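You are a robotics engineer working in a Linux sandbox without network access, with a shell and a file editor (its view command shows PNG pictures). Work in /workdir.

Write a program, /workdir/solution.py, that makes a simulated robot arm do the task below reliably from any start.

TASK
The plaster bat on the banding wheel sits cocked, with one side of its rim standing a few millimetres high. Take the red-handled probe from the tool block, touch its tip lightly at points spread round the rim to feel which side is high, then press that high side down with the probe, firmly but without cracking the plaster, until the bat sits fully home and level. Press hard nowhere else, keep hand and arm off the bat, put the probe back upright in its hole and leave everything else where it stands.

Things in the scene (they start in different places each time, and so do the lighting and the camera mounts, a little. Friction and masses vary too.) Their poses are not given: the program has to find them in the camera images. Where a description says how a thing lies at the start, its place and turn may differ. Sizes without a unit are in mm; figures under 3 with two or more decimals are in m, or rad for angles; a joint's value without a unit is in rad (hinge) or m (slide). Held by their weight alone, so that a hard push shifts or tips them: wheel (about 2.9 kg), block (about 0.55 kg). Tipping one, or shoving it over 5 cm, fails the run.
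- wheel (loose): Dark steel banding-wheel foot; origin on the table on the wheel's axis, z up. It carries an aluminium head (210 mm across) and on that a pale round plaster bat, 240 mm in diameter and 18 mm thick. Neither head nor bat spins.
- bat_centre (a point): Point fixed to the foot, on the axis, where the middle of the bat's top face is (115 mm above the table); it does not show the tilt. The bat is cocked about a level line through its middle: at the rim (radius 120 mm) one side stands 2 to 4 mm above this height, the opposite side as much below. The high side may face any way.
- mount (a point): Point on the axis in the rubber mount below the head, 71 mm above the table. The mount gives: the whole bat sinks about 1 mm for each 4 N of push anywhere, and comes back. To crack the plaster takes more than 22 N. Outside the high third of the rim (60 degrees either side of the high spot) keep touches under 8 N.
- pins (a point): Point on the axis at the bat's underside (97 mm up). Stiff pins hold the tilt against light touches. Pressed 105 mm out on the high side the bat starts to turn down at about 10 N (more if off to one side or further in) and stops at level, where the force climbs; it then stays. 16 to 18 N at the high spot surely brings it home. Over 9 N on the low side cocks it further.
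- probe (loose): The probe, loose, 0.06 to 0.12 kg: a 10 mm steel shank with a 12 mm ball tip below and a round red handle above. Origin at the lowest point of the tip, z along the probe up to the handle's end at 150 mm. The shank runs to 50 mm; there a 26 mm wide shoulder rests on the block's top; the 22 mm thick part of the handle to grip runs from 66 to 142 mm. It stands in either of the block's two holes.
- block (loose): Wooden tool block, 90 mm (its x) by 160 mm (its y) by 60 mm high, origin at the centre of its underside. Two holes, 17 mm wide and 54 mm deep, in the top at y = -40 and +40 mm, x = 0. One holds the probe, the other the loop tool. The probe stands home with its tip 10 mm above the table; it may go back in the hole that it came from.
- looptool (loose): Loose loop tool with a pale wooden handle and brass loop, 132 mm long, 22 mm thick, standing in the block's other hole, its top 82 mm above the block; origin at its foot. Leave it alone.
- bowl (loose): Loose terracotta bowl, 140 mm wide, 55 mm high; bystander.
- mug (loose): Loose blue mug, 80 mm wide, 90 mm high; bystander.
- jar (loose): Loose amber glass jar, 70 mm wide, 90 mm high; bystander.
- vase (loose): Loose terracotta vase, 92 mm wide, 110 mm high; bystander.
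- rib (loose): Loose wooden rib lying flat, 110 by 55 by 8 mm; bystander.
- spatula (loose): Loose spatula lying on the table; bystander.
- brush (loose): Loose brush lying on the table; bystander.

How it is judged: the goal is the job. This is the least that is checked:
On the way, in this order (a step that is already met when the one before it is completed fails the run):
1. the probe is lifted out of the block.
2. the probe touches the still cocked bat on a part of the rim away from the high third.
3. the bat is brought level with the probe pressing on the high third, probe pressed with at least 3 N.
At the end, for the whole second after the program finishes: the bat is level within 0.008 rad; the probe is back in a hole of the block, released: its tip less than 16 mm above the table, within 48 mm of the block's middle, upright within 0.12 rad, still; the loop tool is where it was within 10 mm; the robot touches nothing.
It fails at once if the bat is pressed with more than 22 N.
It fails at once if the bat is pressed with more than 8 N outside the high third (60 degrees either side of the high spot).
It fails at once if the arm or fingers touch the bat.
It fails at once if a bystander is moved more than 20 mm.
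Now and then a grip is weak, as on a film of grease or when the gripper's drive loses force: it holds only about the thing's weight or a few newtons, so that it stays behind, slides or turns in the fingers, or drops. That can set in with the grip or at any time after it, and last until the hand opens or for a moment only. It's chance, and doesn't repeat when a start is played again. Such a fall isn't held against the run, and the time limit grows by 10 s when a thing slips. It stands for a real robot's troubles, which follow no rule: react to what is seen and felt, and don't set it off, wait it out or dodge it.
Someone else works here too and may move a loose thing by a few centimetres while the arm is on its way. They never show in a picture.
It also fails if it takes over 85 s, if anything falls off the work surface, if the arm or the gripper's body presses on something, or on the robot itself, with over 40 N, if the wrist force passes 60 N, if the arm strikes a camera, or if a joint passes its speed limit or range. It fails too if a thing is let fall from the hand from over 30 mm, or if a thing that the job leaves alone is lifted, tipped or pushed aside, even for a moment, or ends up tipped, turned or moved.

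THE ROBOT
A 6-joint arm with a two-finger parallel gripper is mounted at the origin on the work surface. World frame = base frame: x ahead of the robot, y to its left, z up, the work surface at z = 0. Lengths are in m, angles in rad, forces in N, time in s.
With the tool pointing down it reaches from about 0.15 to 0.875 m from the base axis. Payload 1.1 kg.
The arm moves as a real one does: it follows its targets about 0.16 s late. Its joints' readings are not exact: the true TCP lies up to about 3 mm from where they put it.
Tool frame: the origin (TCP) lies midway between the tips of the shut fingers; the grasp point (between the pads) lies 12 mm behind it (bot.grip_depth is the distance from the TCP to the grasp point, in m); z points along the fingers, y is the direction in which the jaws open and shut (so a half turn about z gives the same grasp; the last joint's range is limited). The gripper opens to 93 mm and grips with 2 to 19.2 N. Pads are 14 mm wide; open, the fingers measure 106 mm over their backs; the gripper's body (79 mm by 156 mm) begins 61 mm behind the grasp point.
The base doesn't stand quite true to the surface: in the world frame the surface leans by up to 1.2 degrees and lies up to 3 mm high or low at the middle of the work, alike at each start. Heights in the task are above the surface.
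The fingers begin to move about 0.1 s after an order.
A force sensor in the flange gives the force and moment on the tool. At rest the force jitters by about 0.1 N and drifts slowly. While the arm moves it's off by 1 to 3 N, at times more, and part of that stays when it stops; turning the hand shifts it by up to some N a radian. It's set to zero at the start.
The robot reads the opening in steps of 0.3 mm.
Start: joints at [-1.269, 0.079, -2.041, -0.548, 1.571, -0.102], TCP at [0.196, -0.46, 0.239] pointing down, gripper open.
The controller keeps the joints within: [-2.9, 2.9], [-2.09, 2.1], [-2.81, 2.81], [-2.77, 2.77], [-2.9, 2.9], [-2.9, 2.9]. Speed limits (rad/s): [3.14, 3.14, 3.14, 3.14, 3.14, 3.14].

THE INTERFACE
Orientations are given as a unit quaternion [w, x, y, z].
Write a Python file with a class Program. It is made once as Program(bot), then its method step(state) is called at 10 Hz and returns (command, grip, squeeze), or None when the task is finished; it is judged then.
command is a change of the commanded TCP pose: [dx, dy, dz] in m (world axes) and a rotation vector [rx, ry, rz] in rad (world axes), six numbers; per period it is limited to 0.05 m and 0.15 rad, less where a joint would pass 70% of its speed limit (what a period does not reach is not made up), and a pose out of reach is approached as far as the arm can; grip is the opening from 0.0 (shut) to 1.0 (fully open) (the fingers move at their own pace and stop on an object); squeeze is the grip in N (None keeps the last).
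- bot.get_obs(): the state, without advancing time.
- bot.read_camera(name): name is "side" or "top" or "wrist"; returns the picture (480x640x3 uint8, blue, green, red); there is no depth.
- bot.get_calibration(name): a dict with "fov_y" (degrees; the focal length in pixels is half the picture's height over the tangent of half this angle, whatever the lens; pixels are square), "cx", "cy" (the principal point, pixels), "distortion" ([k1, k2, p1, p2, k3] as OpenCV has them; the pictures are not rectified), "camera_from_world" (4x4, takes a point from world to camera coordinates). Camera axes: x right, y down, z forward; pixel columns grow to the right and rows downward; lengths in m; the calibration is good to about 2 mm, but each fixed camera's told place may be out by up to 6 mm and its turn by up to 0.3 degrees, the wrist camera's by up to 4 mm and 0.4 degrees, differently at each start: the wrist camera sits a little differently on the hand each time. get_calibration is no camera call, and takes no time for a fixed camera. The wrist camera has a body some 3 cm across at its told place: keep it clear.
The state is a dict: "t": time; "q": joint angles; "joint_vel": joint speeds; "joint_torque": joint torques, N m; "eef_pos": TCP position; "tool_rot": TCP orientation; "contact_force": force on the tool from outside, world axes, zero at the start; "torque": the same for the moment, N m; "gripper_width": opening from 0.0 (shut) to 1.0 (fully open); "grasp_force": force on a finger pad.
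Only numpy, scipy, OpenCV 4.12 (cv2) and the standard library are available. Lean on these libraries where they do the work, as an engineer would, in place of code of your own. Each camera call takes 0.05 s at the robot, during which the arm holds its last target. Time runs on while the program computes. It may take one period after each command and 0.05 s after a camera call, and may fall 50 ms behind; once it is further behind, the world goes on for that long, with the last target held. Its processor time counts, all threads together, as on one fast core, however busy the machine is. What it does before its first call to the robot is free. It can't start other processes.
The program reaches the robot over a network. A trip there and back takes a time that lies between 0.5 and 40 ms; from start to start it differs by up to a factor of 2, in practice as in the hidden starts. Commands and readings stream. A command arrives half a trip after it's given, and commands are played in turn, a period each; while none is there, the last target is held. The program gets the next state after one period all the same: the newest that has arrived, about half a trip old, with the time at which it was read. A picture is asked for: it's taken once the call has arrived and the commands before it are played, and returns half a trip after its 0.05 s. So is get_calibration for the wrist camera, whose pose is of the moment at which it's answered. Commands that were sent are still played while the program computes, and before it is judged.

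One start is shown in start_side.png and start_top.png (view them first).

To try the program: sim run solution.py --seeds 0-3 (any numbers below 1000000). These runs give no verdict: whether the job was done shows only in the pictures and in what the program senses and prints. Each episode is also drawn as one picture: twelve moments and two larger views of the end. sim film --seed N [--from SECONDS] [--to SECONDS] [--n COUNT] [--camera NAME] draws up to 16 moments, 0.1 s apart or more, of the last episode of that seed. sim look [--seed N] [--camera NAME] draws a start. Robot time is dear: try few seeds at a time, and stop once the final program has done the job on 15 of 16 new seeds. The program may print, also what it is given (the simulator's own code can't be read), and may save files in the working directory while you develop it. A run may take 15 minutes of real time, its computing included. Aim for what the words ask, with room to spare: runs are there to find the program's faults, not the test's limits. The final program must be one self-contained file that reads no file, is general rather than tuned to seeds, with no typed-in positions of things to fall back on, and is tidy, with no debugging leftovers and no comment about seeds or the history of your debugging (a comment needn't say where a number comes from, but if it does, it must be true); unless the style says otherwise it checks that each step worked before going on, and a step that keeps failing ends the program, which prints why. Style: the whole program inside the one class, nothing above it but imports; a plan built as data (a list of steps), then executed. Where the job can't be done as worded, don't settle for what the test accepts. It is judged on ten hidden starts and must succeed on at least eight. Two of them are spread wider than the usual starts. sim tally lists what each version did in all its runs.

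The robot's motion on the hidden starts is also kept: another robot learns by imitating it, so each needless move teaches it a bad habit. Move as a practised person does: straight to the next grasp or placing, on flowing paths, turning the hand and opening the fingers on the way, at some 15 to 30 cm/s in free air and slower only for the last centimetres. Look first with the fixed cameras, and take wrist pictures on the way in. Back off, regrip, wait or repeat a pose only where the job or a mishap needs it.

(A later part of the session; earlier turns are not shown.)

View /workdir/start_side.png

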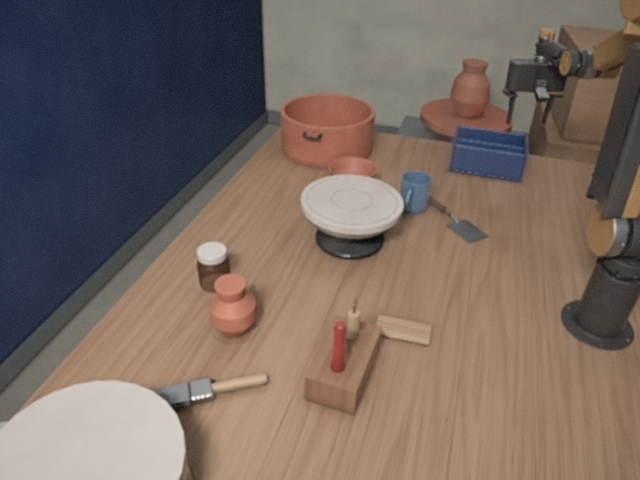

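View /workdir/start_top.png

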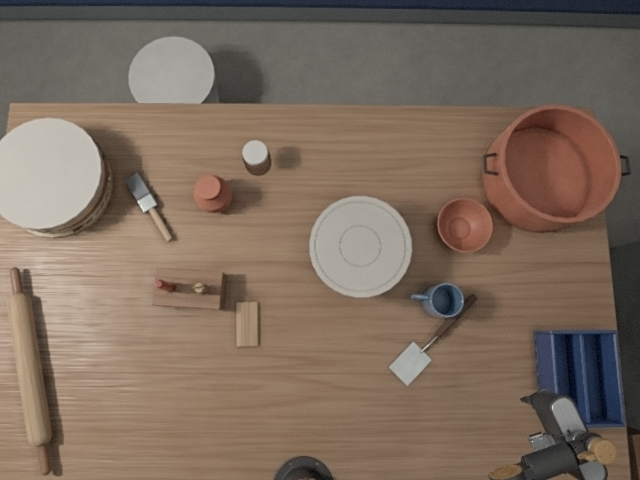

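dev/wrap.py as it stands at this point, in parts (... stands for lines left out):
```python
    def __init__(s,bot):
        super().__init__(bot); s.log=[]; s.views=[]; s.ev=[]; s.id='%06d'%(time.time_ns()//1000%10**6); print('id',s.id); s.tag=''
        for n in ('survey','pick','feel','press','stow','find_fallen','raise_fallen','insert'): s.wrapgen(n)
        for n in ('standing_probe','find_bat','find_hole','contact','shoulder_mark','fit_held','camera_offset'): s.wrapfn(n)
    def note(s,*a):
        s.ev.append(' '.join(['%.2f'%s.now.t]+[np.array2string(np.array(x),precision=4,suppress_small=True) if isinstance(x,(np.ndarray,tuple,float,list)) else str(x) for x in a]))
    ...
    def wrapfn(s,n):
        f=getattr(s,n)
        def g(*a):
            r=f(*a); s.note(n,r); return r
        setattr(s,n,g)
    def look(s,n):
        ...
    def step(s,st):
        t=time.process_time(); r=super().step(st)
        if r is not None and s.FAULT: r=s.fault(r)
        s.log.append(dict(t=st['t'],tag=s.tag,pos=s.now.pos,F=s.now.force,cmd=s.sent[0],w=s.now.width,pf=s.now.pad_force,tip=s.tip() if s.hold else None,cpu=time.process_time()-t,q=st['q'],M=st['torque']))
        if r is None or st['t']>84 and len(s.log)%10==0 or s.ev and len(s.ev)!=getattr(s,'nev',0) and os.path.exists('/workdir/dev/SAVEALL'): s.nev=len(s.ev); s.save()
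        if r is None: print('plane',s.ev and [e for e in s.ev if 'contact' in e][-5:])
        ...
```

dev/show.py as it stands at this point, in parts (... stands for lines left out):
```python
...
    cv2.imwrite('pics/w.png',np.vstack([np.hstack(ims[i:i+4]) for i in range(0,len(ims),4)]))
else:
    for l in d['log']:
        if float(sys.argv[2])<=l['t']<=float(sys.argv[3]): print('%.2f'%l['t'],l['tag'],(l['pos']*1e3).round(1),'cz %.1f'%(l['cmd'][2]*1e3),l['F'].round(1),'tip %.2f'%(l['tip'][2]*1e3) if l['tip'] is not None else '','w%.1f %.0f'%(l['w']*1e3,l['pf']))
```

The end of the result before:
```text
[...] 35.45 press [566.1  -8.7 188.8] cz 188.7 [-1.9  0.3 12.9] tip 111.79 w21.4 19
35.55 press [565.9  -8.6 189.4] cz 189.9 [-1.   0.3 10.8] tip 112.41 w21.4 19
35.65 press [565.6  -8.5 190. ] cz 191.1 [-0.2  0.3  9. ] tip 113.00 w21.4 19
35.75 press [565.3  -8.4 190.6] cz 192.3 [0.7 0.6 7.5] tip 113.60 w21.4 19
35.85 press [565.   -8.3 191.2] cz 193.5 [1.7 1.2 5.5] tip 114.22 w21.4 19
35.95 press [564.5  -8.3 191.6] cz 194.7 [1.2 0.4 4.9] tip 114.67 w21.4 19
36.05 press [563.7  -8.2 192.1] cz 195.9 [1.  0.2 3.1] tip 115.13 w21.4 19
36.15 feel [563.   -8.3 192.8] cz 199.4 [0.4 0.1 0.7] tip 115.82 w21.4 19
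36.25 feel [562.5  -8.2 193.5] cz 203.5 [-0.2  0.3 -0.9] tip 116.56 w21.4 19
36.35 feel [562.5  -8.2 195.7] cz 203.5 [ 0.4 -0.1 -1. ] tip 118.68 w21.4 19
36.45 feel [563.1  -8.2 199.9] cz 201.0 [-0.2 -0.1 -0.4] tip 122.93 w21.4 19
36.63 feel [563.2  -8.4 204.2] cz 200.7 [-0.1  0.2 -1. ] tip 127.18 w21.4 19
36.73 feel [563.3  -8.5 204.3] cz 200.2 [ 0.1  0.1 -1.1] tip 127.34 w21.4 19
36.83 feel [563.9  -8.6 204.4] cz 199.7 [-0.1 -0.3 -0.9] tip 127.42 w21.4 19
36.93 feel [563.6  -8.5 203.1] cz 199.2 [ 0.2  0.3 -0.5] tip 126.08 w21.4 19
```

```bash
cd /workdir; cat > dev/t4.py <<'E'
import sys;sys.path.insert(0,'.')
import pickle,numpy as np,cv2
from types import SimpleNamespace as N
from solution import Program
np.set_printoptions(precision=4,suppress=True,linewidth=200)
P=Program(N(grip_depth=.0115));ims=[]
for id in sys.argv[1:]:
    d=pickle.load(open('data/r_%s.pk'%id,'rb'));P.wrist=d['wrist']
    for t,tag,n,v in d['views']:
        l=[x for x in d['log'] if x['t']>=t][0]
        if n!='wrist' or l['w']>.03: continue
        P.hold=N(aside=0,length=.0905,pitch=0);o=P.held_outline(v)
        p,m=P.fit_probe([(P.wrist,o)],lambda p:P.held_pose(0,*p),[.0905,0],[.03,.3])
        r=P.handle_miss(P.wrist.pos,P.rays(P.wrist,o),*P.held_pose(0,.0905,0))*438
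        print('%.1f'%t,tag,p,'%.2f %.2f'%(m,P.shoulder_mark(o)),r[::24].round(1))
        if len(ims)%1==0 and (t<20 or 37<t<38):
            im=cv2.resize(v.image[250:480,170:350],None,fx=2,fy=2,interpolation=cv2.INTER_CUBIC)
            for q in ((o-[170,250]+.5)*2).astype(int): im[q[1],q[0]]=(0,255,0)
            ims.append(im)
ims+=[ims[0]*0]*(-len(ims)%5)
cv2.imwrite('pics/w.png',np.vstack([np.hstack(ims[i:i+5]) for i in range(0,len(ims),5)]))
E
python3 dev/t4.py 640348 113719
```

View /workdir/pics/w.png

```text
5.6 pick [0.0953 0.034 ] 1.55 279.19 [ 1.6  0.2 -3.2  2.4  2.1  2.3  2.4 -0.3 -2.3 -0.2 -1.7 -1.9 -1.8 -1.6 -0.1  1.9]
6.6 pick [0.1023 0.0964] 1.75 280.47 [ 0.3 -0.2 -2.3  2.3  2.1  2.6  1.8 -0.8 -2.2 -0.9 -1.4 -3.  -3.2 -2.7  0.1  0.2]
8.5 feel [0.0943 0.0377] 1.44 280.45 [ 0.3  0.4 -1.2  2.2  1.4  1.6  1.4 -0.2 -2.3 -1.8 -1.4 -2.5 -2.  -1.4  0.3  0.4]
11.8 feel [0.0968 0.0588] 2.00 280.45 [ 0.6 -1.6 -4.3 -0.2  2.5 -0.3 -0.1 -0.1 -4.1 -2.4 -2.5 -1.9 -2.2 -3.1 -0.5  0.6]
15.8 feel [0.1032 0.1061] 2.09 280.74 [  0.1  -0.8  -6.3   2.6   2.4   2.5   2.5  -0.9  -2.1  -1.5  -1.7  -1.1  -1.8 -11.8  -0.4   0.1]
19.1 feel [0.1022 0.0966] 2.84 280.56 [ -0.3  -0.4  -1.    1.9   2.6   2.    2.1  -1.1  -4.3  -6.8  -2.3  -6.5  -4.9 -11.5  -0.3   0.1]
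21.2 press [0.1033 0.1016] 2.45 280.41 [  0.4  -0.1  -2.9   2.    1.6   1.8   2.5  -1.5  -3.4  -5.5  -2.4  -2.7  -3.8 -10.8   0.3   0.6]
27.5 feel [0.1014 0.0995] 2.53 281.28 [ -1.1  -0.8  -1.9   1.9   2.5   1.8   2.    0.7  -3.5  -7.7  -5.6  -2.9  -3.2 -10.9  -1.3  -0.6]
31.2 feel [0.1029 0.1104] 1.92 281.23 [-0.9 -9.2 -6.  -0.7  0.3  2.   0.5  1.2 -4.5 -1.7 -3.2 -2.3 -4.3 -1.1 -0.8]
34.3 feel [0.102  0.1092] 2.22 281.38 [ -0.9 -12.8  -7.2  -0.2   0.6   0.2   1.    1.2  -3.7  -1.1  -3.3  -3.4  -0.3  -1.8  -0.7  -0.9]
37.6 feel [0.1016 0.1042] 2.11 281.60 [ -1.2  -1.3  -7.5  -0.1   2.4   2.5   2.7   0.1  -2.2  -4.7  -2.9  -0.8  -2.7 -12.5  -0.7  -1.1]
37.9 stow [0.1011 0.0998] 2.02 281.42 [ -1.2  -1.4  -1.9  -0.2   2.4   2.7   2.5   0.3  -1.9  -1.5  -1.6  -1.4  -2.7 -12.1  -0.9  -0.7]
40.3 stow [0.1011 0.0997] 1.70 281.44 [-1.1 -0.8 -2.6  2.3  3.   2.4  2.3 -0.2 -2.4 -1.4 -1.5 -1.8 -2.6 -1.5  0.3 -1.2]
40.9 stow [0.1013 0.0999] 1.65 281.38 [-1.1 -1.7 -1.8  2.3  2.3  3.3  1.6 -0.1 -2.8 -1.4 -1.3 -2.2 -3.9 -1.3 -1.1 -1. ]
46.3 pick [0.0953 0.0517] 1.65 280.99 [-0.7 -1.1 -3.4  1.7  2.   1.7 -1.2 -1.8 -2.8 -0.  -2.  -3.  -2.2 -1.1 -0.7 -0.5]
47.3 pick [0.1027 0.1168] 1.68 282.28 [-2.4 -1.9 -2.8  2.2  1.9  2.   2.4 -1.2 -2.  -1.7 -1.6 -2.6 -3.9 -1.7 -1.5 -2. ]
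49.1 feel [0.0941 0.0542] 1.65 282.23 [-2.4 -2.  -2.3  1.4  1.6  1.3  0.8 -1.  -4.4 -1.1 -2.6 -2.3 -2.4 -0.6 -1.7]
52.6 feel [0.1054 0.1322] 2.26 282.24 [-2.1 -5.1 -6.1 -0.8 -0.8 -0.8 -0.5 -1.2 -4.5 -1.6 -2.3 -2.1 -3.7 -1.8 -2.7]
55.5 feel [0.1041 0.1308] 2.24 282.56 [-2.9 -4.3 -6.7  2.1  2.8  2.7  1.4 -1.2 -1.7 -1.8 -1.4 -2.5 -1.5 -9.9 -2.5]
58.7 feel [0.1051 0.1287] 3.37 282.35 [-2.5 -2.3 -2.3  1.7  0.9  1.9  1.1 -1.4 -9.6 -8.5 -5.3 -4.9 -6.  -4.2 -1.8]
60.3 stow [0.1056 0.132 ] 3.22 282.31 [-2.1 -1.6 -2.7  1.4  1.4  0.   1.2 -1.9 -5.1 -9.6 -5.  -5.1 -5.8 -6.4 -1.5]
62.5 stow [0.1024 0.1152] 1.70 282.37 [-2.4 -1.8 -2.9  1.9  2.5  1.6  2.1 -0.8 -2.1 -1.8 -2.1 -2.2 -0.1 -2.1 -1.3 -2.2]
63.0 stow [0.1031 0.1185] 1.84 282.27 [-2.3 -2.7 -2.8  1.9  2.1  1.9  1.6 -1.3 -2.7 -1.2 -1.8 -2.6 -3.5 -1.9 -1.2 -2.4]
6.1 pick [0.0967 0.0615] 2.40 279.49 [ 0.6  1.4  1.   4.7  4.9  4.   3.3  2.3  5.5 -0.8 -0.1 -3.3 -3.6 -1.2  3.1  2.3  0. ]
7.1 pick [0.0959 0.0581] 2.57 279.59 [ 0.2 -0.4  0.4  3.8  3.6  3.9  3.4  2.1 11.6 -4.6 -0.3 -3.8 -4.2 -4.  -7.7 -0.8  0.5]
9.3 feel [0.0942 0.0417] 2.35 280.29 [-0.5 -0.5 -0.3  3.4  3.4  3.7  1.6  1.  -4.6 -3.1 -4.  -4.4 -4.6 -1.6 -0.7 -0.7]
12.1 feel [0.0999 0.0883] 2.55 280.32 [-0.8 -1.2 -2.2  3.4  3.4  3.5  1.7  1.  -6.7 -2.3 -3.7 -4.3 -4.5 -1.3 -1.7 -0.9]
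15.3 feel [0.1015 0.1013] 3.09 280.37 [ -0.8  -1.8  -4.3   3.7   2.9   3.4   4.1   1.5  -8.2  -4.2  -1.2  -3.9  -4.2 -13.   -1.8  -0.1]
18.6 feel [0.0947 0.0485] 3.16 280.64 [ 0.1 -1.7 -0.7  2.8  4.3  1.9  1.3  0.5 -9.9 -3.6 -2.8 -3.8 -5.3 -8.8 -0.1 -1.4]
21.9 feel [0.0944 0.0459] 2.61 280.34 [-0.4 -1.  -0.6  3.4  3.3  2.3  1.5  1.  -8.  -3.6 -3.2 -4.4 -4.9 -2.2 -1.  -1.1]
24.6 feel [0.0998 0.0896] 2.62 280.36 [-0.7 -1.4 -2.1  3.3  3.1  3.6  1.5 -0.1 -8.2 -2.8 -4.  -4.  -4.7 -1.7 -1.7 -0.5]
28.1 feel [0.1009 0.0971] 3.17 280.35 [ -0.7  -1.5  -4.5   3.6   3.3   3.6   3.5   1.3  -7.2  -2.9  -3.   -4.1  -4.5 -13.5  -1.3  -0.3]
31.0 press [0.0943 0.0445] 2.54 280.41 [-0.4  0.2 -0.4  3.9  3.3  3.9  1.1  1.2 -5.2 -3.7 -4.7 -4.5 -4.5 -0.9 -0.8 -1. ]
36.5 feel [0.0938 0.04  ] 2.45 280.10 [-0.2 -1.2 -0.7  2.9  3.3  1.6  0.6  1.  -7.6 -3.8 -3.8 -3.9 -4.2 -0.7 -0.4 -0.1]
39.8 feel [0.0997 0.0884] 2.57 280.42 [-1.  -1.2 -2.4  3.4  3.2  3.4  1.8  0.6 -7.9 -1.6 -3.6 -4.2 -4.7 -1.4 -1.8 -0.5]
42.9 feel [0.0999 0.0928] 3.20 280.44 [ -0.8  -1.6  -4.6   3.7   3.9   4.9   4.1   1.3  -8.5  -4.5  -4.8  -4.5  -4.5 -12.5  -2.1  -0.5]
46.1 feel [0.0937 0.0409] 3.14 280.79 [-0.3 -1.5 -0.7  3.1  3.7  3.   1.1 -1.1 -8.5 -3.5 -3.4 -3.4 -4.4 -8.1 -0.7 -0.6]
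47.9 stow [0.093  0.0321] 3.25 280.66 [-1.1 -0.8  0.8  4.6  3.2  3.6 -2.3  1.4 -9.1 -6.2 -3.5 -3.5 -3.1 -7.9 -0.9 -0.4]
50.4 stow [0.0962 0.061 ] 2.69 279.66 [ 0.3 -0.   0.7  3.9  3.7  4.   3.   2.5  9.5 -3.2  0.5 -3.3 -3.8 -4.1 -4.9 -0.4  0.1]
50.9 stow [0.095  0.0473] 2.33 279.53 [ 0.4 -0.3 -0.3  3.9  3.7  3.5  3.5  2.1 -3.9 -0.6 -3.9 -4.3 -3.4 -8.3 -0.5  0.6]
```

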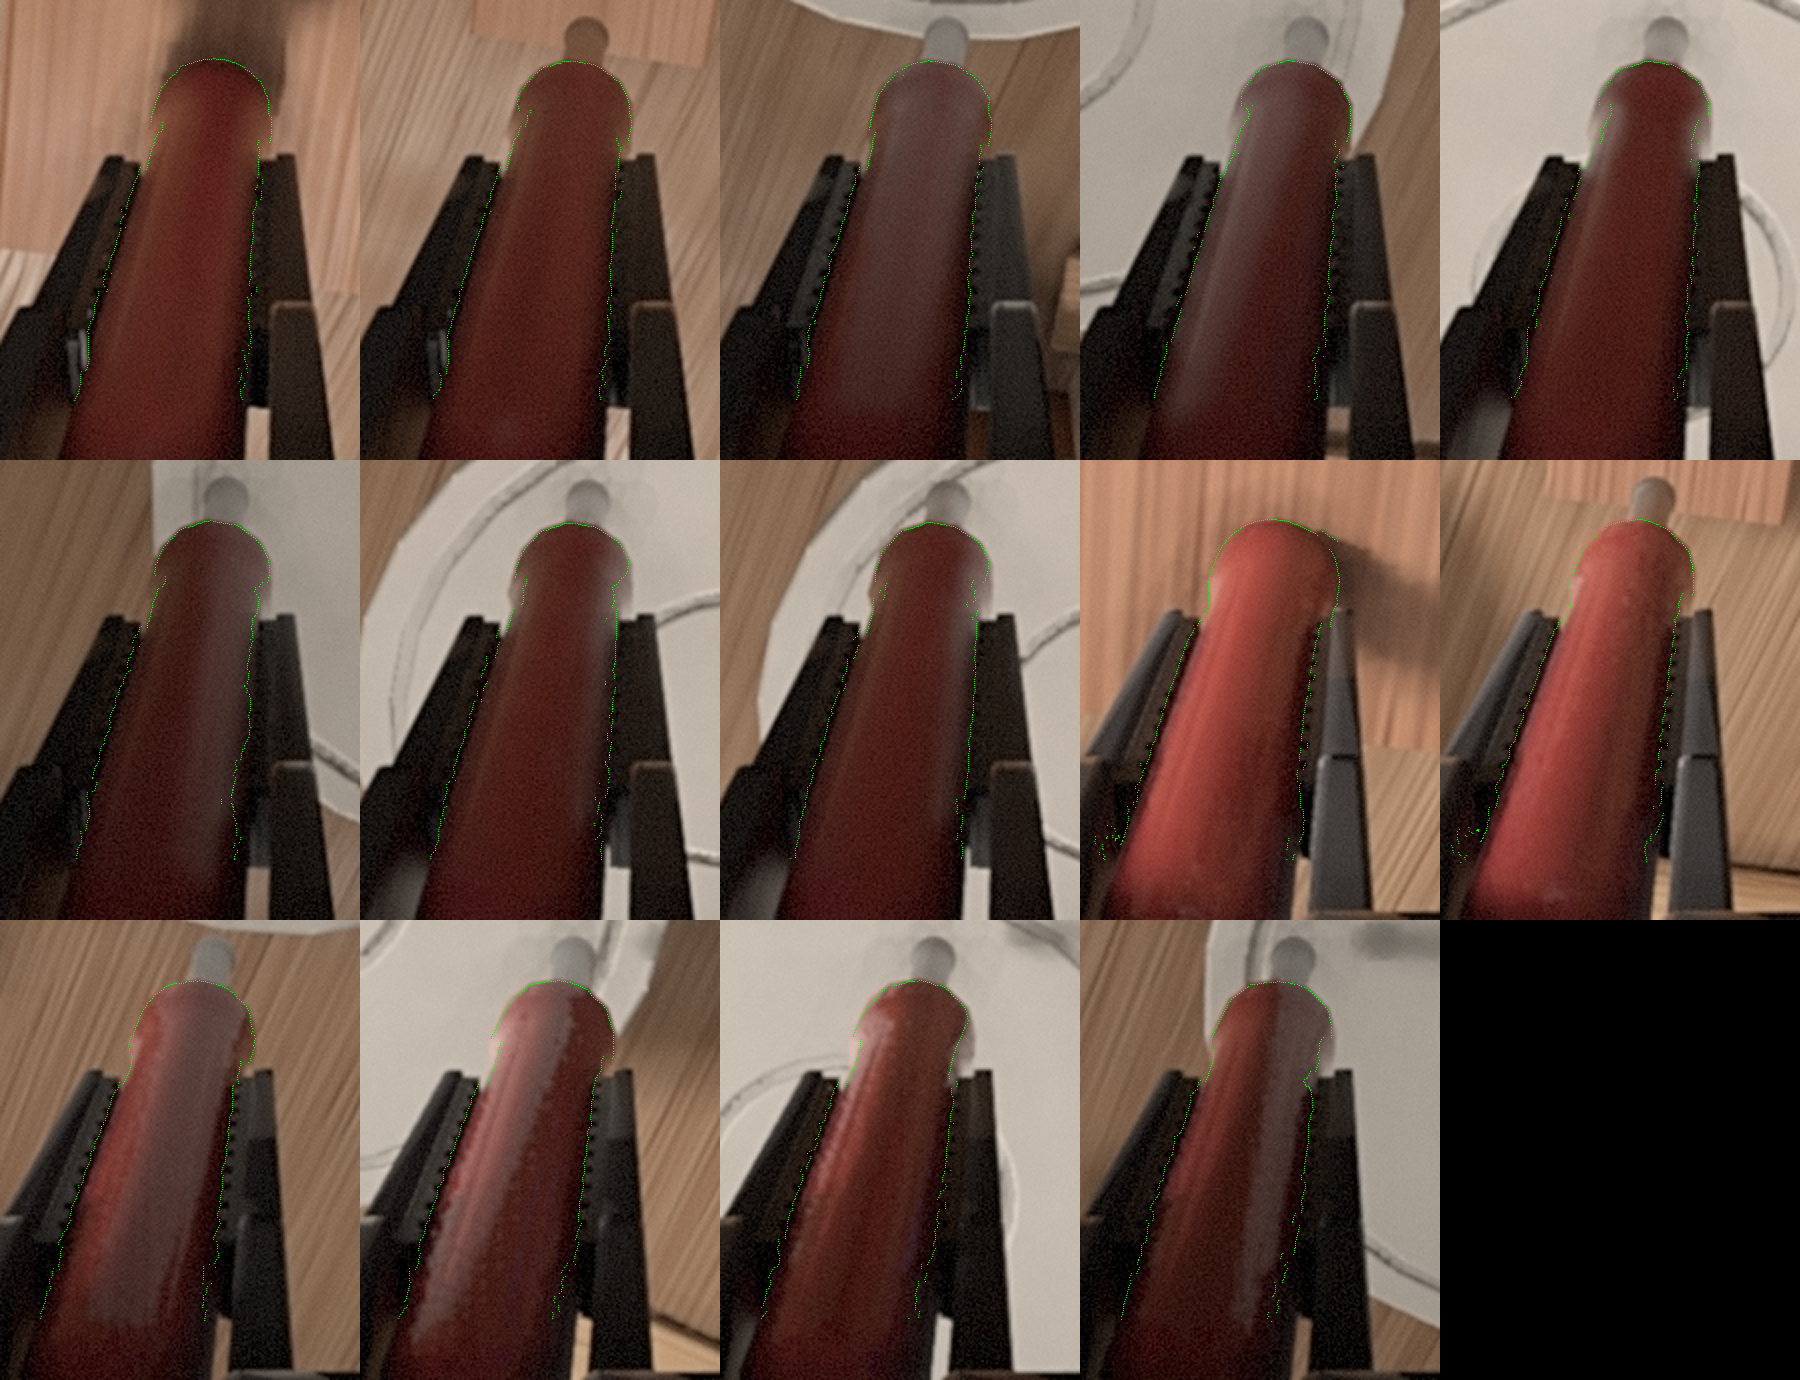

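```bash
cd /workdir; python3 - <<'E'
s=open('solution.py').read()
a=s.index('    PERIOD = 0.1');b=s.index('    # ------------------------------------------------------------------ cameras')
body='''    PERIOD = 0.1
    SPEED, ACCELERATION = 0.27, 0.7
    CREEP = 0.006              # speed at which the bat is met
    STROKE, OPENING = 0.093, 0.060
    SQUEEZE = 19.2
    GRIP_LENGTH = 0.090        # tip to grasp point; keeps the gripper's body above the loop tool
    CARRY_HEIGHT = 0.160       # of the tip: above the loop tool, the tallest thing near
    HOVER = 0.012              # of the tip over the bat between touches
    TOUCH_RADIUS = 0.105
    TOUCH_FORCE, PRESS_FORCE = 1.2, 17.4
    CONTACT_STIFFNESS = 3000   # N/m of measured travel: the rubber mount and the arm in series
    SERVO_STIFFNESS = 2100     # N/m of commanded travel, about its stiffest
    LEVEL = 0.0006             # height error at the touch radius that counts as level
    TRIES = 4

    class Setback(Exception):
        """A step did not work; the plan is made anew from what is known now."""

    def __init__(self, bot):
        self.bot = bot
        a, b, c = self.SURFACE
        self.table_rot = Rotation.align_vectors([[-b, -c, 1]], [self.UP])[0]
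        self.table_pos = a * self.UP
        self.history = deque(maxlen=8)
        self.strokes = []
        self.sent = None
        self.sag = np.zeros(3)     # measured minus commanded TCP position at rest
        self.opening, self.squeeze = self.STROKE, self.SQUEEZE
        self.place = "block"       # of the probe: "block", "hand" or "lost"
        self.hole = self.bat = self.hold = None
        self.regrip = self.levelled = False
        self.touches = []
        self.script = self.execute()

    def step(self, state):
        self.now = self.in_table_frame(state)
        self.history.append(self.now)
        if self.sent is None:
            x, y, _ = self.now.rot.apply([1, 0, 0])
            self.heading = np.arctan2(y, x)
            self.sent = self.base = self.goal = np.r_[self.now.pos, self.heading, 0]
            self.sent_rot = self.now.rot
        if next(self.script, "finished") == "finished":
            return None
        pose = self.advance()
        rot = self.orientation(pose)
        change = [pose[:3] - self.sent[:3], (rot * self.sent_rot.inv()).as_rotvec()]
        self.sent, self.sent_rot = pose, rot
        return self.table_rot.apply(change).ravel(), self.opening / self.STROKE, self.squeeze

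    def in_table_frame(self, state):
        back = self.table_rot.inv()
        return SimpleNamespace(t=state["t"], pos=back.apply(state["eef_pos"] - self.table_pos),
                               rot=back * Rotation.from_quat(np.roll(state["tool_rot"], -1)),
                               force=back.apply(state["contact_force"])[2], pad_force=state["grasp_force"],
                               width=state["gripper_width"] * self.STROKE)

    # ------------------------------------------------------------------ the plan

    def make_plan(self):
        """The steps that remain."""
        plan = []
        if self.hole is None:
            plan += [self.survey]
        if self.place == "lost":
            plan += [self.find_fallen, self.raise_fallen, self.stow]
        elif self.place == "hand" and (self.regrip or self.levelled):
            plan += [self.stow]
        if not self.levelled:
            if self.place != "hand" or self.regrip:
                plan += [self.pick]
            plan += [self.feel, self.press, self.stow]
        return plan

    def execute(self):
        failures = Counter()
        plan = self.make_plan()
        while plan:
            action = plan.pop(0)
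            try:
                yield from action()
            except self.Setback as setback:
                self.halt()
                failures[action] += 1
                print(f"{action.__name__}: {setback}")
                if failures[action] >= self.TRIES:
                    print(f"Giving up: {action.__name__} failed {self.TRIES} times.")
                    return
                plan = self.make_plan()
        print("Done: the bat is level and the probe is back in the block.")

    # ------------------------------------------------------------------ the steps

    def survey(self):
        """Finds the probe and the bat with the fixed cameras and calibrates the wrist camera."""
        yield
        top, side = self.look("top"), self.look("side")
        calibration = self.bot.get_calibration("wrist")
        rot, pos = self.camera_pose(calibration)
        back = self.now.rot.inv()
        self.wrist = self.make_view(self.bot.read_camera("wrist"), calibration, back * rot,
                                    back.apply(pos - self.now.pos), True)
        self.wrist.pos = self.wrist.pos + self.camera_offset(self.wrist)
        self.bat = self.find_bat(top)
        if self.bat is None:
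            self.bat = self.find_bat(side)
        if self.bat is None:
            raise self.Setback("the bat is not to be seen")
        self.hole = self.standing_probe(side)
        if self.hole is None:
            self.hole = self.standing_probe(top)
        if self.hole is None:
            raise self.Setback("the probe is not to be seen")
        # The handle is round, so the hand need only turn as far as the last joint's range demands.
        self.heading = np.clip(self.heading, self.bearing(self.hole) - 2.3, self.bearing(self.bat) + 1.9)

    def pick(self):
        """Grips the probe from above and lifts it out of the block."""
        grip_height = self.HOME_TIP + self.GRIP_LENGTH - self.bot.grip_depth
        self.opening = self.OPENING
        if np.linalg.norm(self.goal[:2] - self.hole) > 0.01 or self.goal[4] != 0:
            yield from self.move([*self.hole, 0.215], self.heading, 0.0, lead=0.15)
            yield from self.aim_at_probe()
        yield from self.move([*self.hole, 0.175], lead=0.15)
        yield from self.aim_at_probe()
        yield from self.move([*self.hole, grip_height])
        yield from self.aim_at_probe()
        if np.linalg.norm(self.goal[:2] + self.sag[:2] - self.hole) > 0.0015:
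            yield from self.move([*self.hole, grip_height])
        yield from self.close()
        self.sag = self.now.pos - self.sent[:3]
        self.take_hold(self.now.pos[2] + self.bot.grip_depth - self.HOME_TIP)
        yield from self.move_tip([*self.tip()[:2], self.CARRY_HEIGHT], lead=0.05)
        if self.probe_shifted(self.look("wrist")):
            self.regrip = True
            raise self.Setback("the probe slid in the fingers on the way up")

    def aim_at_probe(self):
        """Corrects the probe's place from a wrist picture; if it was moved, lines up before going lower."""
        found = self.standing_probe(self.look("wrist"), self.hole)
        if found is None:
            found = self.standing_probe(self.look("side"), self.hole)
        if found is None:
            self.place = "lost"
            raise self.Setback("the probe does not stand where it was")
        jump, self.hole = np.linalg.norm(found - self.hole), found
        if jump > 0.012 and self.goal[2] < 0.16:
            yield from self.move([*self.goal[:2], 0.18])
            raise self.Setback("the block was moved")
        if jump > 0.012:
            yield from self.move([*found, self.goal[2]], lead=0.1)

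    def feel(self):
        """Touches the rim a quarter turn apart until four touches agree on a plane."""
        angle = self.bearing(self.tip()[:2] - self.bat)
        self.touches = []
        for _ in range(10):
            spot = yield from self.hover_over(angle)
            height = yield from self.touch(spot)
            self.touches = self.touches[-3:] + [(*spot, height)]
            if len(self.touches) == 4:
                plane, _ = self.bat_plane()
                if max(abs(plane @ [1, x, y] - z) for x, y, z in self.touches) < 0.0003:
                    return
            angle += np.pi / 2
        raise self.Setback("the touches do not agree")

    def press(self):
        """Presses the high spot home and checks, on easing off, that it stays at the middle's height."""
        plane, _ = self.bat_plane()
        rise = np.linalg.norm(plane[1:])
        self.levelled = rise < self.LEVEL
        if self.levelled:
            return
        spot = yield from self.hover_over(self.bearing(plane[1:]))
        if not self.touches:
            raise self.Setback("the probe shifted in the fingers")
        samples = yield from self.creep_onto(spot)
        yield from self.nudge(-self.CREEP)
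        height, idle = self.contact(samples + [self.sample()])
        if abs(height - plane[0] - rise) > max(0.0007, 0.3 * rise):
            raise self.Setback("the high spot is not where the touches put it")

        # The arm lags, so the force still to come from the last few commands is counted in.
        recent = deque([self.CREEP * self.PERIOD] * 4, maxlen=4)
        steady, deadline = 0, self.now.t + 9
        while steady < 3:
            load = self.now.force - idle
            lacking = (self.PRESS_FORCE - load) / self.SERVO_STIFFNESS - np.dot(recent, [0.3, 0.7, 1, 1])
            recent.append(np.clip(0.8 * lacking, -0.0005, 0.0009))
            still = abs(self.now.pos[2] - self.history[-2].pos[2]) < 0.00015
            steady = steady + 1 if still and load > self.PRESS_FORCE - 1 else 0
            if self.now.t > deadline or self.tip()[2] < height - 0.035:
                raise self.Setback("the pressing force does not build up")
            yield from self.nudge(-recent[-1] / self.PERIOD)

        heights = []
        while self.now.force - idle > 5 and self.now.t < deadline + 3:
            yield from self.nudge(0.012)
            load = self.now.force - idle
            if 1 < load < 10:
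                heights.append(self.tip()[2] + load / self.CONTACT_STIFFNESS)
        # Easing off reads about half a millimetre low; much lower means that the probe slid.
        if not heights or not -2 * self.LEVEL < np.mean(heights) + 0.0004 - plane[0] < self.LEVEL:
            raise self.Setback("the pressed spot is not at the middle's height")
        self.levelled = True

    def stow(self):
        """Puts the probe into the hole, lets go and checks that it stands home."""
        if np.linalg.norm(self.tip()[:2] - self.hole) > 0.02:
            yield from self.move_tip([*self.tip(self.goal)[:2], self.CARRY_HEIGHT], lead=0.25)
            yield from self.move_tip([*self.hole, self.CARRY_HEIGHT], self.heading, self.hold.pitch, lead=0.15)
            self.aim_at_hole()
        for _ in range(self.TRIES):
            aimed = self.tip(self.goal)
            yield from self.move_tip([*self.hole, self.BLOCK_TOP + 0.055], lean=self.hold.pitch, lead=0.1)
            aimed = self.tip(self.goal)
            self.aim_at_hole()
            if np.linalg.norm(self.tip(self.goal) - [*self.hole, aimed[2]]) < 0.008:
                break
        yield from self.move_tip([*self.hole, self.BLOCK_TOP + 0.005], lean=self.hold.pitch, speed=0.15)
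        yield from self.insert()

        self.place, self.hold, self.regrip, self.opening = "block", None, False, self.OPENING
        yield from self.wait(0.3)
        yield from self.move(self.goal[:3] + self.sag + self.sent_rot.apply([0, 0, -0.090]))
        found = self.standing_probe(self.look("wrist"), self.hole)
        if found is None or np.linalg.norm(found - self.hole) > 0.010:
            self.place = "lost"
            raise self.Setback("the probe does not stand in the hole")
        self.hole = found

    def aim_at_hole(self):
        """Corrects the hole's place, should the block have been moved, and the probe's lie in the hand."""
        view = self.look("wrist")
        self.probe_shifted(view)
        found = self.find_hole(view, self.hole)
        if found is None:
            found = self.find_hole(self.look("side"), self.hole)
        if found is not None and np.linalg.norm(found - self.hole) > 0.003:
            self.hole = found

    def insert(self):
        """Lowers the probe from just over the hole until it is home; if it lands on the edge, tries beside."""
        idle = self.idle_force()

        def blocked():
            return self.now.force - idle > 3

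        # Stop short if the probe has slid up: the gripper's body must stay clear of the loop tool.
        home = self.HOME_TIP + max(0.0005, self.GRIP_LENGTH - 0.007 - self.hold.length)
        stages = [(self.BLOCK_TOP - 0.008, 0.016, 0.0), (home + 0.003, 0.08, 0.1), (home, 0.015, 0.0)]
        ring = [0.0045 * np.array([np.cos(a), np.sin(a)]) for a in self.heading + np.radians([0, 180, 90, 270])]
        for aside in [np.zeros(2)] + ring:
            spot = self.hole + aside
            if aside.any():
                yield from self.move_tip([*self.tip(self.goal)[:2], self.BLOCK_TOP + 0.007])
                yield from self.move_tip([*spot, self.BLOCK_TOP + 0.005])
            for height, speed, lead in stages:
                if not blocked():
                    yield from self.move_tip([*spot, height], speed=speed, lead=lead, until=blocked)
            if self.tip()[2] < self.BLOCK_TOP - 0.030:
                return
        yield from self.move_tip([*self.tip(self.goal)[:2], self.BLOCK_TOP + 0.055], lead=0.1)
        raise self.Setback("the tip does not find the hole")

    def find_fallen(self):
        """Looks for the probe until it is seen at rest."""
        self.opening = self.OPENING
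        yield from self.move([*self.goal[:2], max(self.goal[2], 0.215)])
        seen = None
        for attempt in range(8):
            views = [self.look(name) for name in ("wrist", "side", "top")]
            for view in views[:2]:
                found = self.standing_probe(view, self.hole, 0.015)
                if found is not None:
                    self.place, self.hole = "block", found
                    raise self.Setback("the probe stands in the block after all")
            before, seen = seen, self.fallen_probe(views)
            if seen is not None and before is not None and np.linalg.norm(seen[:3] - before[:3]) < 0.006:
                self.fallen = seen
                bat = self.find_bat(views[2], self.bat)
                if bat is not None and np.linalg.norm(bat - self.bat) > 0.010:
                    self.bat = bat
                return
            if seen is None and attempt == 1:
                # The arm may hide it: draw back towards the base.
                bearing = self.bearing(self.goal) - 0.5
                yield from self.move([0.3 * np.cos(bearing), 0.3 * np.sin(bearing), 0.3], self.heading, 0.0)
            yield from self.wait(0.3)
        raise self.Setback("the probe is not to be seen at rest")

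    def raise_fallen(self):
        """Takes the lying probe by the handle's end and swings it upright about its tip in a light grip."""
        self.opening, sightings = 0.045, []
        for clearance in (0.13, 0.06):
            grasp, heading, lean = self.fallen_grasp()
            height = grasp[2] + clearance if sightings else max(grasp[2] + clearance, 0.17)
            yield from self.move([*grasp[:2], height], heading, lean)
            yield from self.wait(0.1)
            view = self.look("wrist")
            sightings += [(view, outline) for outline in self.handle_outlines(view)[:1]]
            if not sightings:
                raise self.Setback("the probe does not lie where it was seen")
            self.fallen, misfit = self.fit_fallen(sightings, self.fallen)
            if misfit > 4:
                raise self.Setback("the probe does not lie still")
        grasp, heading, lean = self.fallen_grasp()
        if abs(heading - self.goal[3]) > 0.3:
            yield from self.move([*grasp[:2], max(self.goal[2], 0.17)], heading, lean)
        idle = self.idle_force()
        yield from self.move(grasp + 0.015 * self.UP, heading, lean, speed=0.12, lead=0.1)
        yield from self.move(grasp, speed=0.03, until=lambda: self.now.force - idle > 4)
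        yield from self.close()

        self.squeeze = 2.0
        tip, axis = self.lying_pose(self.fallen)
        ball = tip + 0.006 * axis
        reach = np.linalg.norm(grasp + 0.006 * self.UP - ball)
        back = -np.array([np.cos(heading), np.sin(heading), 0])
        pivot = np.r_[grasp[:2] - reach * np.hypot(*axis[:2]) * back[:2], ball[2] - 0.006]
        for angle in np.linspace(np.arcsin(axis[2]), np.pi / 2, 7)[1:]:
            point = pivot + (reach - 0.008 * np.sin(angle) ** 2) * (np.cos(angle) * back + np.sin(angle) * self.UP)
            yield from self.move(point, lean=lean * np.cos(angle), speed=0.12, lead=0.15)
        yield from self.wait(0.4)
        yield from self.close()
        self.place, self.regrip = "hand", True
        self.hold = SimpleNamespace(aside=0.0, length=reach + 0.005, pitch=0.0, mark=np.inf, last_mark=np.inf)
        yield from self.move_tip([*self.tip(self.goal)[:2], self.CARRY_HEIGHT], lead=0.05)
        self.probe_shifted(self.look("wrist"))

    def fallen_grasp(self):
        """TCP position, heading and lean with which to take the lying probe, the camera facing its tip."""
        tip, axis = self.lying_pose(self.fallen)
        point = tip + 0.128 * axis
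        bearing = self.bearing(point) - 0.1
        turn = (self.bearing(-axis) - bearing + np.pi) % (2 * np.pi) - np.pi
        heading = bearing + np.clip(turn, -2.7, 2.7)
        if np.linalg.norm(point[:2] - self.bat) < self.BAT_RADIUS + 0.03 and point[2] > self.BAT_TOP:
            return np.r_[point[:2], max(point[2] - 0.004, self.BAT_TOP + 0.007)], heading, 0.0
        grasp = np.r_[point[:2], max(point[2] - 0.008, 0.003)]
        body = np.mgrid[-0.05:0.041:10j, -0.08:0.08:17j, -0.16:-0.07:10j].reshape(3, -1).T
        for lean in (0.0, 0.3, -0.3, 0.6):
            points = grasp + self.orientation(np.r_[grasp, heading, lean]).apply(body)
            low = points[points[:, 2] < self.BAT_TOP + 0.012]
            if np.all(np.linalg.norm(low[:, :2] - self.bat, axis=1) > self.BAT_RADIUS + 0.006):
                return grasp, heading, lean
        raise self.Setback("the probe lies too near the wheel to be taken")

    # ------------------------------------------------------------------ touching the bat

    def bat_plane(self):
        """Mean and covariance of the bat's (middle height, rise along x, rise along y) at the touch radius."""
        spread = np.array([0.003 if self.slips else 0.001, 0.0018, 0.0018])
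        touches = np.reshape(self.touches, (-1, 3))
        rows = np.c_[np.ones(len(touches)), touches[:, :2]] / 0.0002
        covariance = np.linalg.inv(rows.T @ rows + np.diag(spread ** -2))
        mean = covariance @ rows.T @ (touches[:, 2] - self.BAT_TOP) / 0.0002
        return mean + [self.BAT_TOP, 0, 0], covariance

    def hover_over(self, angle):
        """Carries the tip over the rim, looking at the bat and the probe on the way in.

        Returns the spot as a unit vector from the bat's centre."""
        spot = np.array([np.cos(angle), np.sin(angle)])
        hover = self.BAT_TOP + self.HOVER
        if self.tip(self.goal)[2] < hover - 0.004:
            yield from self.move_tip([*self.tip(self.goal)[:2], hover])
        for _ in range(self.TRIES):
            aim = self.bat + self.TOUCH_RADIUS * spot
            if self.tip(self.goal)[2] > hover + 0.02:
                yield from self.move_tip([*aim, self.tip(self.goal)[2]], lead=0.4)
                yield from self.move_tip([*aim, hover + 0.005], lead=0.05)
            else:
                yield from self.move_tip([*aim, hover], lead=0.05)
            view = self.look("wrist")
            if self.probe_shifted(view, 1.2 if self.touches else 2.5):
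                self.touches = []
                self.slips += 1
                self.regrip = (self.slips > 1 or abs(self.hold.pitch) > 0.05
                               or self.hold.length > self.GRIP_LENGTH + 0.008)
                if self.regrip:
                    raise self.Setback("the probe slips in the fingers")
            found = self.find_bat(view, self.bat)
            if found is None:
                found = self.find_bat(self.look("side"), self.bat)
            if found is None:
                raise self.Setback("the bat is not to be seen")
            jump = np.linalg.norm(found - self.bat)
            if jump > 0.003:
                self.bat = found
            if jump < 0.015:
                return spot
        raise self.Setback("the bat does not keep still")

    def creep_onto(self, spot):
        """Comes down slowly until the tip feels the bat; returns the (height, force) samples."""
        plane, covariance = self.bat_plane()
        row = np.r_[1, spot]
        height, doubt = plane @ row, 1.7 * np.sqrt(row @ covariance @ row) + 0.0015
        yield from self.move_tip([*(self.bat + self.TOUCH_RADIUS * spot), height + doubt], speed=0.08)
        samples = []
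        while self.tip()[2] > height - doubt - 0.004:
            idle = self.idle_force()
            yield from self.nudge(-self.CREEP)
            samples.append(self.sample())
            # The force reading is still restless from the move for the first few periods.
            if self.now.force - idle > self.TOUCH_FORCE * (1 if len(samples) > 3 else 1.8):
                return samples
        raise self.Setback("the tip does not meet the bat")

    def touch(self, spot):
        """A light touch; returns the bat's height there. The tip is left on its way up."""
        samples = yield from self.creep_onto(spot)
        self.start_stroke(self.goal + [0, 0, self.BAT_TOP + self.HOVER - self.tip(self.goal)[2], 0, 0])
        for _ in range(2):
            yield from self.tick()
            samples.append(self.sample())
        return self.contact(samples)[0]

    def sample(self):
        return self.tip()[2], self.now.force

    def contact(self, samples):
        """Fits 'no load, then a spring' to the samples; returns the height of first contact and the idle force."""
        heights, forces = np.transpose(samples[-10:])
        trials = heights.min() + np.arange(0, 0.003, 0.00002)
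        idle = forces - self.CONTACT_STIFFNESS * np.maximum(trials[:, None] - heights, 0)
        best = np.argmin(idle.std(axis=1))
        return trials[best], idle[best].mean()

    def idle_force(self):
        return np.median([past.force for past in self.history])

    # ------------------------------------------------------------------ the probe in the hand

    def close(self):
        self.opening, self.squeeze = 0.0, self.SQUEEZE
        yield from self.wait(0.4)
        for _ in range(8):
            if abs(self.now.width - self.history[-2].width) < 0.0005:
                break
            yield from self.tick()
        if not 0.016 < self.now.width < 0.028 or self.now.pad_force < 0.5 * self.SQUEEZE:
            self.opening = self.OPENING
            yield from self.wait(0.4)
            raise self.Setback("the fingers have no firm hold of the handle")

    def held_pose(self, aside, length, pitch):
        """The probe's pose in the tool frame; it can slide along itself and turn about the jaws' axis."""
        axis = np.array([-np.sin(pitch), 0, -np.cos(pitch)])
        return np.array([aside, 0, -self.bot.grip_depth]) - length * axis, axis

    def tip(self, pose=None):
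        """Where the tip is by the arm's readings, or will be at a commanded pose."""
        pos, rot = (self.now.pos, self.now.rot) if pose is None else (pose[:3] + self.sag, self.orientation(pose))
        return pos + rot.apply(self.held_pose(self.hold.aside, self.hold.length, self.hold.pitch)[0])

    def take_hold(self, length):
        """Notes how the upright probe lies in the hand, and how that looks, to notice any later slip."""
        outline = self.held_outline(self.look("wrist"))
        if outline is None:
            self.opening = self.OPENING
            raise self.Setback("the probe is not seen between the fingers")
        mark = self.shoulder_mark(outline)
        centred, shifted = [self.length_at(mark, aside, 0.0) for aside in (0.0, 0.001)]
        aside = 0.001 * (length - centred) / (shifted - centred)
        self.hold = SimpleNamespace(aside=aside, length=length, pitch=0.0, mark=mark[1], last_mark=mark[1])
        self.place, self.touches, self.slips, self.regrip = "hand", [], 0, False

    def held_outline(self, view):
        return next((outline for outline in self.handle_outlines(view) if len(outline) > 100), None)

    @staticmethod
    def shoulder_mark(outline):
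        """The pixel of the shoulder's far edge; its row shows slides and turns of well under 1 mm."""
        return outline[np.argsort(outline[:, 1])[1:12]].mean(0)

    def length_at(self, mark, aside, pitch):
        """The length of the held probe below the grasp point that puts the shoulder's far edge on the mark."""
        x, _, z = self.rays(self.wrist, mark)[0]
        normal = np.array([z, 0, -x])
        centre, axis = self.held_pose(aside, 0.0, pitch)
        height, radius = self.HANDLE[:, 0]
        edge = centre + radius * np.array([-axis[2], 0, axis[0]])
        return height + normal @ (edge - self.wrist.pos) / (normal @ axis)

    def probe_shifted(self, view, pixels=2.5):
        """Whether the probe has slid or turned in the fingers since the last look; if so, notes how it lies now."""
        hold, outline = self.hold, self.held_outline(view)
        if outline is None:
            return False
        mark = self.shoulder_mark(outline)
        last, hold.last_mark = hold.last_mark, mark[1]
        if abs(mark[1] - last) < pixels and abs(mark[1] - hold.mark) < 3.5:
            return False
        hold.mark = mark[1]
        # The shoulder's edge leaves one freedom, between sliding and turning. The handle's outline
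        # narrows that down and the ball at the tip settles it.
        pitches = np.arange(-0.25, 0.9, 0.005)
        poses = [(hold.aside, self.length_at(mark, hold.aside, pitch), pitch) for pitch in pitches]
        poses = [pose for pose in poses if 0.070 < pose[1] < 0.160]
        if poses:
            rays = self.rays(self.wrist, outline[::6])
            misfit = np.array([np.mean(np.minimum(abs(self.handle_miss(self.wrist.pos, rays, *self.held_pose(*pose)))
                                                  * view.lens[0, 0], 10)) for pose in poses])
            balls = np.array([tip + 0.006 * axis for tip, axis in (self.held_pose(*pose) for pose in poses)])
            _, hold.length, hold.pitch = poses[np.argmax(self.ball_contrast(view, balls) - 0.2 * misfit)]
        return True

    def ball_contrast(self, view, balls):
        """For ball centres in the tool frame, how clearly (0 to 1) the picture shows the ball's far edge."""
        colour = np.log(cv2.GaussianBlur(view.image.astype(np.float32), (0, 0), 0.8) + 20)
        angles = np.radians(np.arange(-10, 191, 12.5))
        outward = np.c_[np.cos(angles), -np.sin(angles)]
        radii = 0.006 * view.lens[0, 0] / np.linalg.norm(balls - self.wrist.pos, axis=1)
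        centres = self.project(self.wrist, balls)
        contrast = []
        for sideways in range(-3, 4):
            inner, outer = [cv2.remap(colour, (centres[:, None] + [sideways, 0] + (radii[:, None, None] + gap)
                                               * outward).astype(np.float32), None, cv2.INTER_LINEAR)
                            for gap in (-1.3, 1.3)]
            contrast.append(np.linalg.norm(np.tanh((inner - outer) / 0.1).mean(1), axis=1) / np.sqrt(3))
        return np.max(contrast, axis=0)

    # ------------------------------------------------------------------ moving

    @staticmethod
    def bearing(point):
        return np.arctan2(point[1], point[0])

    @staticmethod
    def orientation(pose):
        """A hand pose is (x, y, z, heading, lean); at a lean equal to the probe's pitch, the probe is upright."""
        return Rotation.from_euler("ZXY", [pose[3], np.pi, -pose[4]])

    def start_stroke(self, goal, speed=SPEED):
        """Adds a stroke with a trapezoidal speed to those under way; overlapping strokes round the corners."""
        change = goal - self.goal
        length = max(np.linalg.norm(change[:3]), 0.25 * np.linalg.norm(change[3:]), 1e-6)
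        ramp = min(speed / self.ACCELERATION, np.sqrt(length / self.ACCELERATION))
        duration = length / (self.ACCELERATION * ramp) + ramp
        self.strokes.append(SimpleNamespace(change=change, ramp=ramp, duration=duration, time=0.0))
        self.goal = goal
        return self.strokes[-1]

    def advance(self):
        """The pose to command after one more period of all strokes."""
        pose = self.goal.copy()
        for stroke in self.strokes:
            stroke.time = t = min(stroke.time + self.PERIOD, stroke.duration)
            ramp, cruise = stroke.ramp, stroke.duration - stroke.ramp
            share = (t ** 2 - max(t - ramp, 0) ** 2 - max(t - cruise, 0) ** 2) / (2 * ramp * cruise)
            pose -= (1 - share) * stroke.change
        self.strokes = [stroke for stroke in self.strokes if stroke.time < stroke.duration]
        return pose

    def pose_at(self, pos, heading, lean):
        return np.r_[pos - self.sag, self.goal[3] if heading is None else heading,
                     self.goal[4] if lean is None else lean]

    def move(self, pos, heading=None, lean=None, speed=SPEED, lead=0.0, until=None):
        """Moves the TCP; returns `lead` seconds before the stroke's end, or halts as soon as until() holds."""
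        stroke = self.start_stroke(self.pose_at(pos, heading, lean), speed)
        while stroke.duration - stroke.time > lead + 1e-6:
            yield from self.tick()
            if until is not None and until():
                self.halt()
                return

    def move_tip(self, tip, heading=None, lean=None, **how):
        offset = self.tip(self.pose_at(np.zeros(3), heading, lean))
        yield from self.move(tip - offset, heading, lean, **how)

    def nudge(self, velocity):
        """One period of slow vertical motion."""
        self.goal = self.goal + [0, 0, velocity * self.PERIOD, 0, 0]
        yield from self.tick()

    def halt(self):
        self.strokes, self.goal = [], self.sent

    def wait(self, seconds):
        for _ in range(round(seconds / self.PERIOD)):
            yield from self.tick()

    def tick(self):
        yield
        if self.place == "hand" and self.now.width < 0.014:
            self.place, self.hold = "lost", None
            raise self.Setback("the probe is no longer in the fingers")

'''
s=s[:a]+body+s[b:]
s=s.replace("self.sent = self.base = self.goal =","self.sent = self.goal =").replace("            aimed = self.tip(self.goal)\n            yield from self.move_tip([*self.hole, self.BLOCK_TOP + 0.055], lean","            yield from self.move_tip([*self.hole, self.BLOCK_TOP + 0.055], lean")
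s=s.replace("def standing_probe(self, view, near=None):","def standing_probe(self, view, near=None, within=0.12):").replace("np.linalg.norm(spot - near) < 0.12)","np.linalg.norm(spot - near) < within)")
s=s.replace("(red - green > 18)","(red - green > 13)")
s=s.replace('''    # ------------------------------------------------------------------ finding the bat''','''    @staticmethod
    def lying_pose(lie):
        """The pose of a probe that lies as (x, y, z of the handle's middle, bearing, elevation of its axis)."""
        axis = np.array([np.cos(lie[3]) * np.cos(lie[4]), np.sin(lie[3]) * np.cos(lie[4]), np.sin(lie[4])])
        return lie[:3] - 0.1 * axis, axis

    def fit_fallen(self, sightings, lie):
        """Refines a lie, trying the tip at either end; returns it and the misfit."""
        turned = np.r_[lie[:3], lie[3] + np.pi, -lie[4]]
        return min((self.fit_probe(sightings, self.lying_pose, guess, [0.03, 0.03, 0.01, 0.3, 0.05])
                    for guess in (lie, turned)), key=lambda fit: fit[1])

    def fallen_probe(self, views):
        """How the probe lies according to at least two of the pictures, or None."""
        sightings = [(view, outline) for view in views for outline in self.handle_outlines(view)[:1]]
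        guesses = []
        for view, outline in sightings:
            for support in (0, self.BLOCK_TOP, self.BAT_TOP):
                flat = self.at_height(view, self.rays(view, outline), support + 0.012)
                (x, y), (long, wide), angle = cv2.minAreaRect(flat[:, :2].astype(np.float32))
                lie = np.array([x, y, support + 0.012, np.radians(angle + 90 * (wide > long)), 0])
                misses = [np.mean(abs(self.handle_miss(other.pos, self.rays(other, pixels), *self.lying_pose(lie))))
                          for other, pixels in sightings]
                guesses.append((sorted(misses)[:2], misses, lie))
        if len(sightings) < 2:
            return None
        _, misses, lie = min(guesses, key=lambda guess: sum(guess[0]))
        lie, misfit = self.fit_fallen([sightings[i] for i in np.argsort(misses)[:2]], lie)
        return lie if misfit < 4 else None

    # ------------------------------------------------------------------ finding the bat''')
open('solution.py','w').write(s)
w=open('dev/wrap.py').read()
w=w.replace("'fit_held',","'probe_shifted','fallen_probe','fit_fallen','fallen_grasp',").replace("cmd=s.sent[0]","cmd=s.sent").replace("s.note(n,r);","s.note(n,r if n not in('fit_fallen','fallen_grasp') else np.hstack(r),(s.hold.aside,s.hold.length,s.hold.pitch) if n=='probe_shifted' else '');")
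open('dev/wrap.py','w').write(w)
E
sed -i "s/l\['F'\].round(1)/'F%.1f'%l['F']/" dev/show.py
cat > dev/t4.py <<'E'
import sys;sys.path.insert(0,'.')
import pickle,numpy as np,cv2,time
from types import SimpleNamespace as N
from solution import Program
P=Program(N(grip_depth=.0115))
for id in sys.argv[1:]:
    d=pickle.load(open('data/r_%s.pk'%id,'rb'));P.wrist=d['wrist'];prev=False
    for t,tag,n,v in d['views']:
        l=[x for x in d['log'] if x['t']>=t][0]
        if n!='wrist': continue
        if l['w']>.03: prev=False;continue
        if not prev: P.look=lambda n:v;P.take_hold(l['pos'][2]+.0015);print(P.hold)
        prev=True;P.hold.mark=0;t0=time.time();P.probe_shifted(v)
        print('%.1f %s L%.1f p%.3f m%.2f  %.3f'%(t,tag,P.hold.length*1e3,P.hold.pitch,P.hold.mark,time.time()-t0))
E
python3 dev/t4.py 640348 113719
```

```text
namespace(aside=np.float64(0.0005487017122978674), length=np.float64(0.0904942170267709), pitch=0.0, mark=np.float32(279.14896), last_mark=np.float32(279.14896))
5.6 pick L92.7 p-0.025 m279.15  0.172
6.6 pick L90.3 p-0.015 m280.46  0.172
8.5 feel L89.1 p0.000 m280.47  0.147
11.8 feel L89.5 p-0.005 m280.47  0.111
15.8 feel L89.2 p-0.005 m280.76  0.143
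19.1 feel L89.5 p-0.005 m280.51  0.149
21.2 press L89.6 p-0.005 m280.40  0.156
27.5 feel L89.0 p-0.010 m281.31  0.141
31.2 feel L89.1 p-0.010 m281.26  0.184
34.3 feel L89.4 p-0.015 m281.34  0.168
37.6 feel L89.1 p-0.015 m281.57  0.165
37.9 stow L89.3 p-0.015 m281.41  0.144
40.3 stow L89.3 p-0.015 m281.43  0.161
40.9 stow L90.6 p-0.030 m281.37  0.141
namespace(aside=np.float64(-0.0005373492683443746), length=np.float64(0.09106676545546381), pitch=0.0, mark=np.float32(280.99265), last_mark=np.float32(280.99265))
46.3 pick L100.8 p-0.090 m280.99  0.124
47.3 pick L91.0 p-0.015 m282.26  0.149
49.1 feel L94.9 p-0.055 m282.23  0.137
52.6 feel L89.8 p0.000 m282.20  0.159
55.5 feel L89.4 p0.000 m282.55  0.156
58.7 feel L90.0 p-0.005 m282.37  0.158
60.3 stow L90.1 p-0.005 m282.27  0.136
62.5 stow L90.9 p-0.015 m282.35  0.131
63.0 stow L91.0 p-0.015 m282.27  0.104
namespace(aside=np.float64(0.0001031871098769313), length=np.float64(0.0904527096947059), pitch=0.0, mark=np.float32(279.49002), last_mark=np.float32(279.49002))
6.1 pick L97.5 p-0.070 m279.49  0.195
7.1 pick L90.7 p-0.005 m279.60  0.180
9.3 feel L94.7 p-0.055 m280.30  0.176
12.1 feel L90.0 p-0.005 m280.32  0.191
15.3 feel L90.4 p-0.010 m280.35  0.147
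18.6 feel L90.0 p-0.010 m280.69  0.189
21.9 feel L90.0 p-0.005 m280.33  0.190
24.6 feel L89.6 p0.000 m280.34  0.158
28.1 feel L90.4 p-0.010 m280.34  0.183
31.0 press L89.5 p0.000 m280.38  0.171
36.5 feel L90.3 p-0.005 m280.03  0.171
39.8 feel L89.8 p-0.005 m280.44  0.178
42.9 feel L90.2 p-0.010 m280.45  0.109
46.1 feel L89.9 p-0.010 m280.75  0.124
47.9 stow L88.8 p0.005 m280.67  0.169
50.4 stow L93.4 p-0.035 m279.67  0.165
50.9 stow L93.6 p-0.035 m279.49  0.171
```

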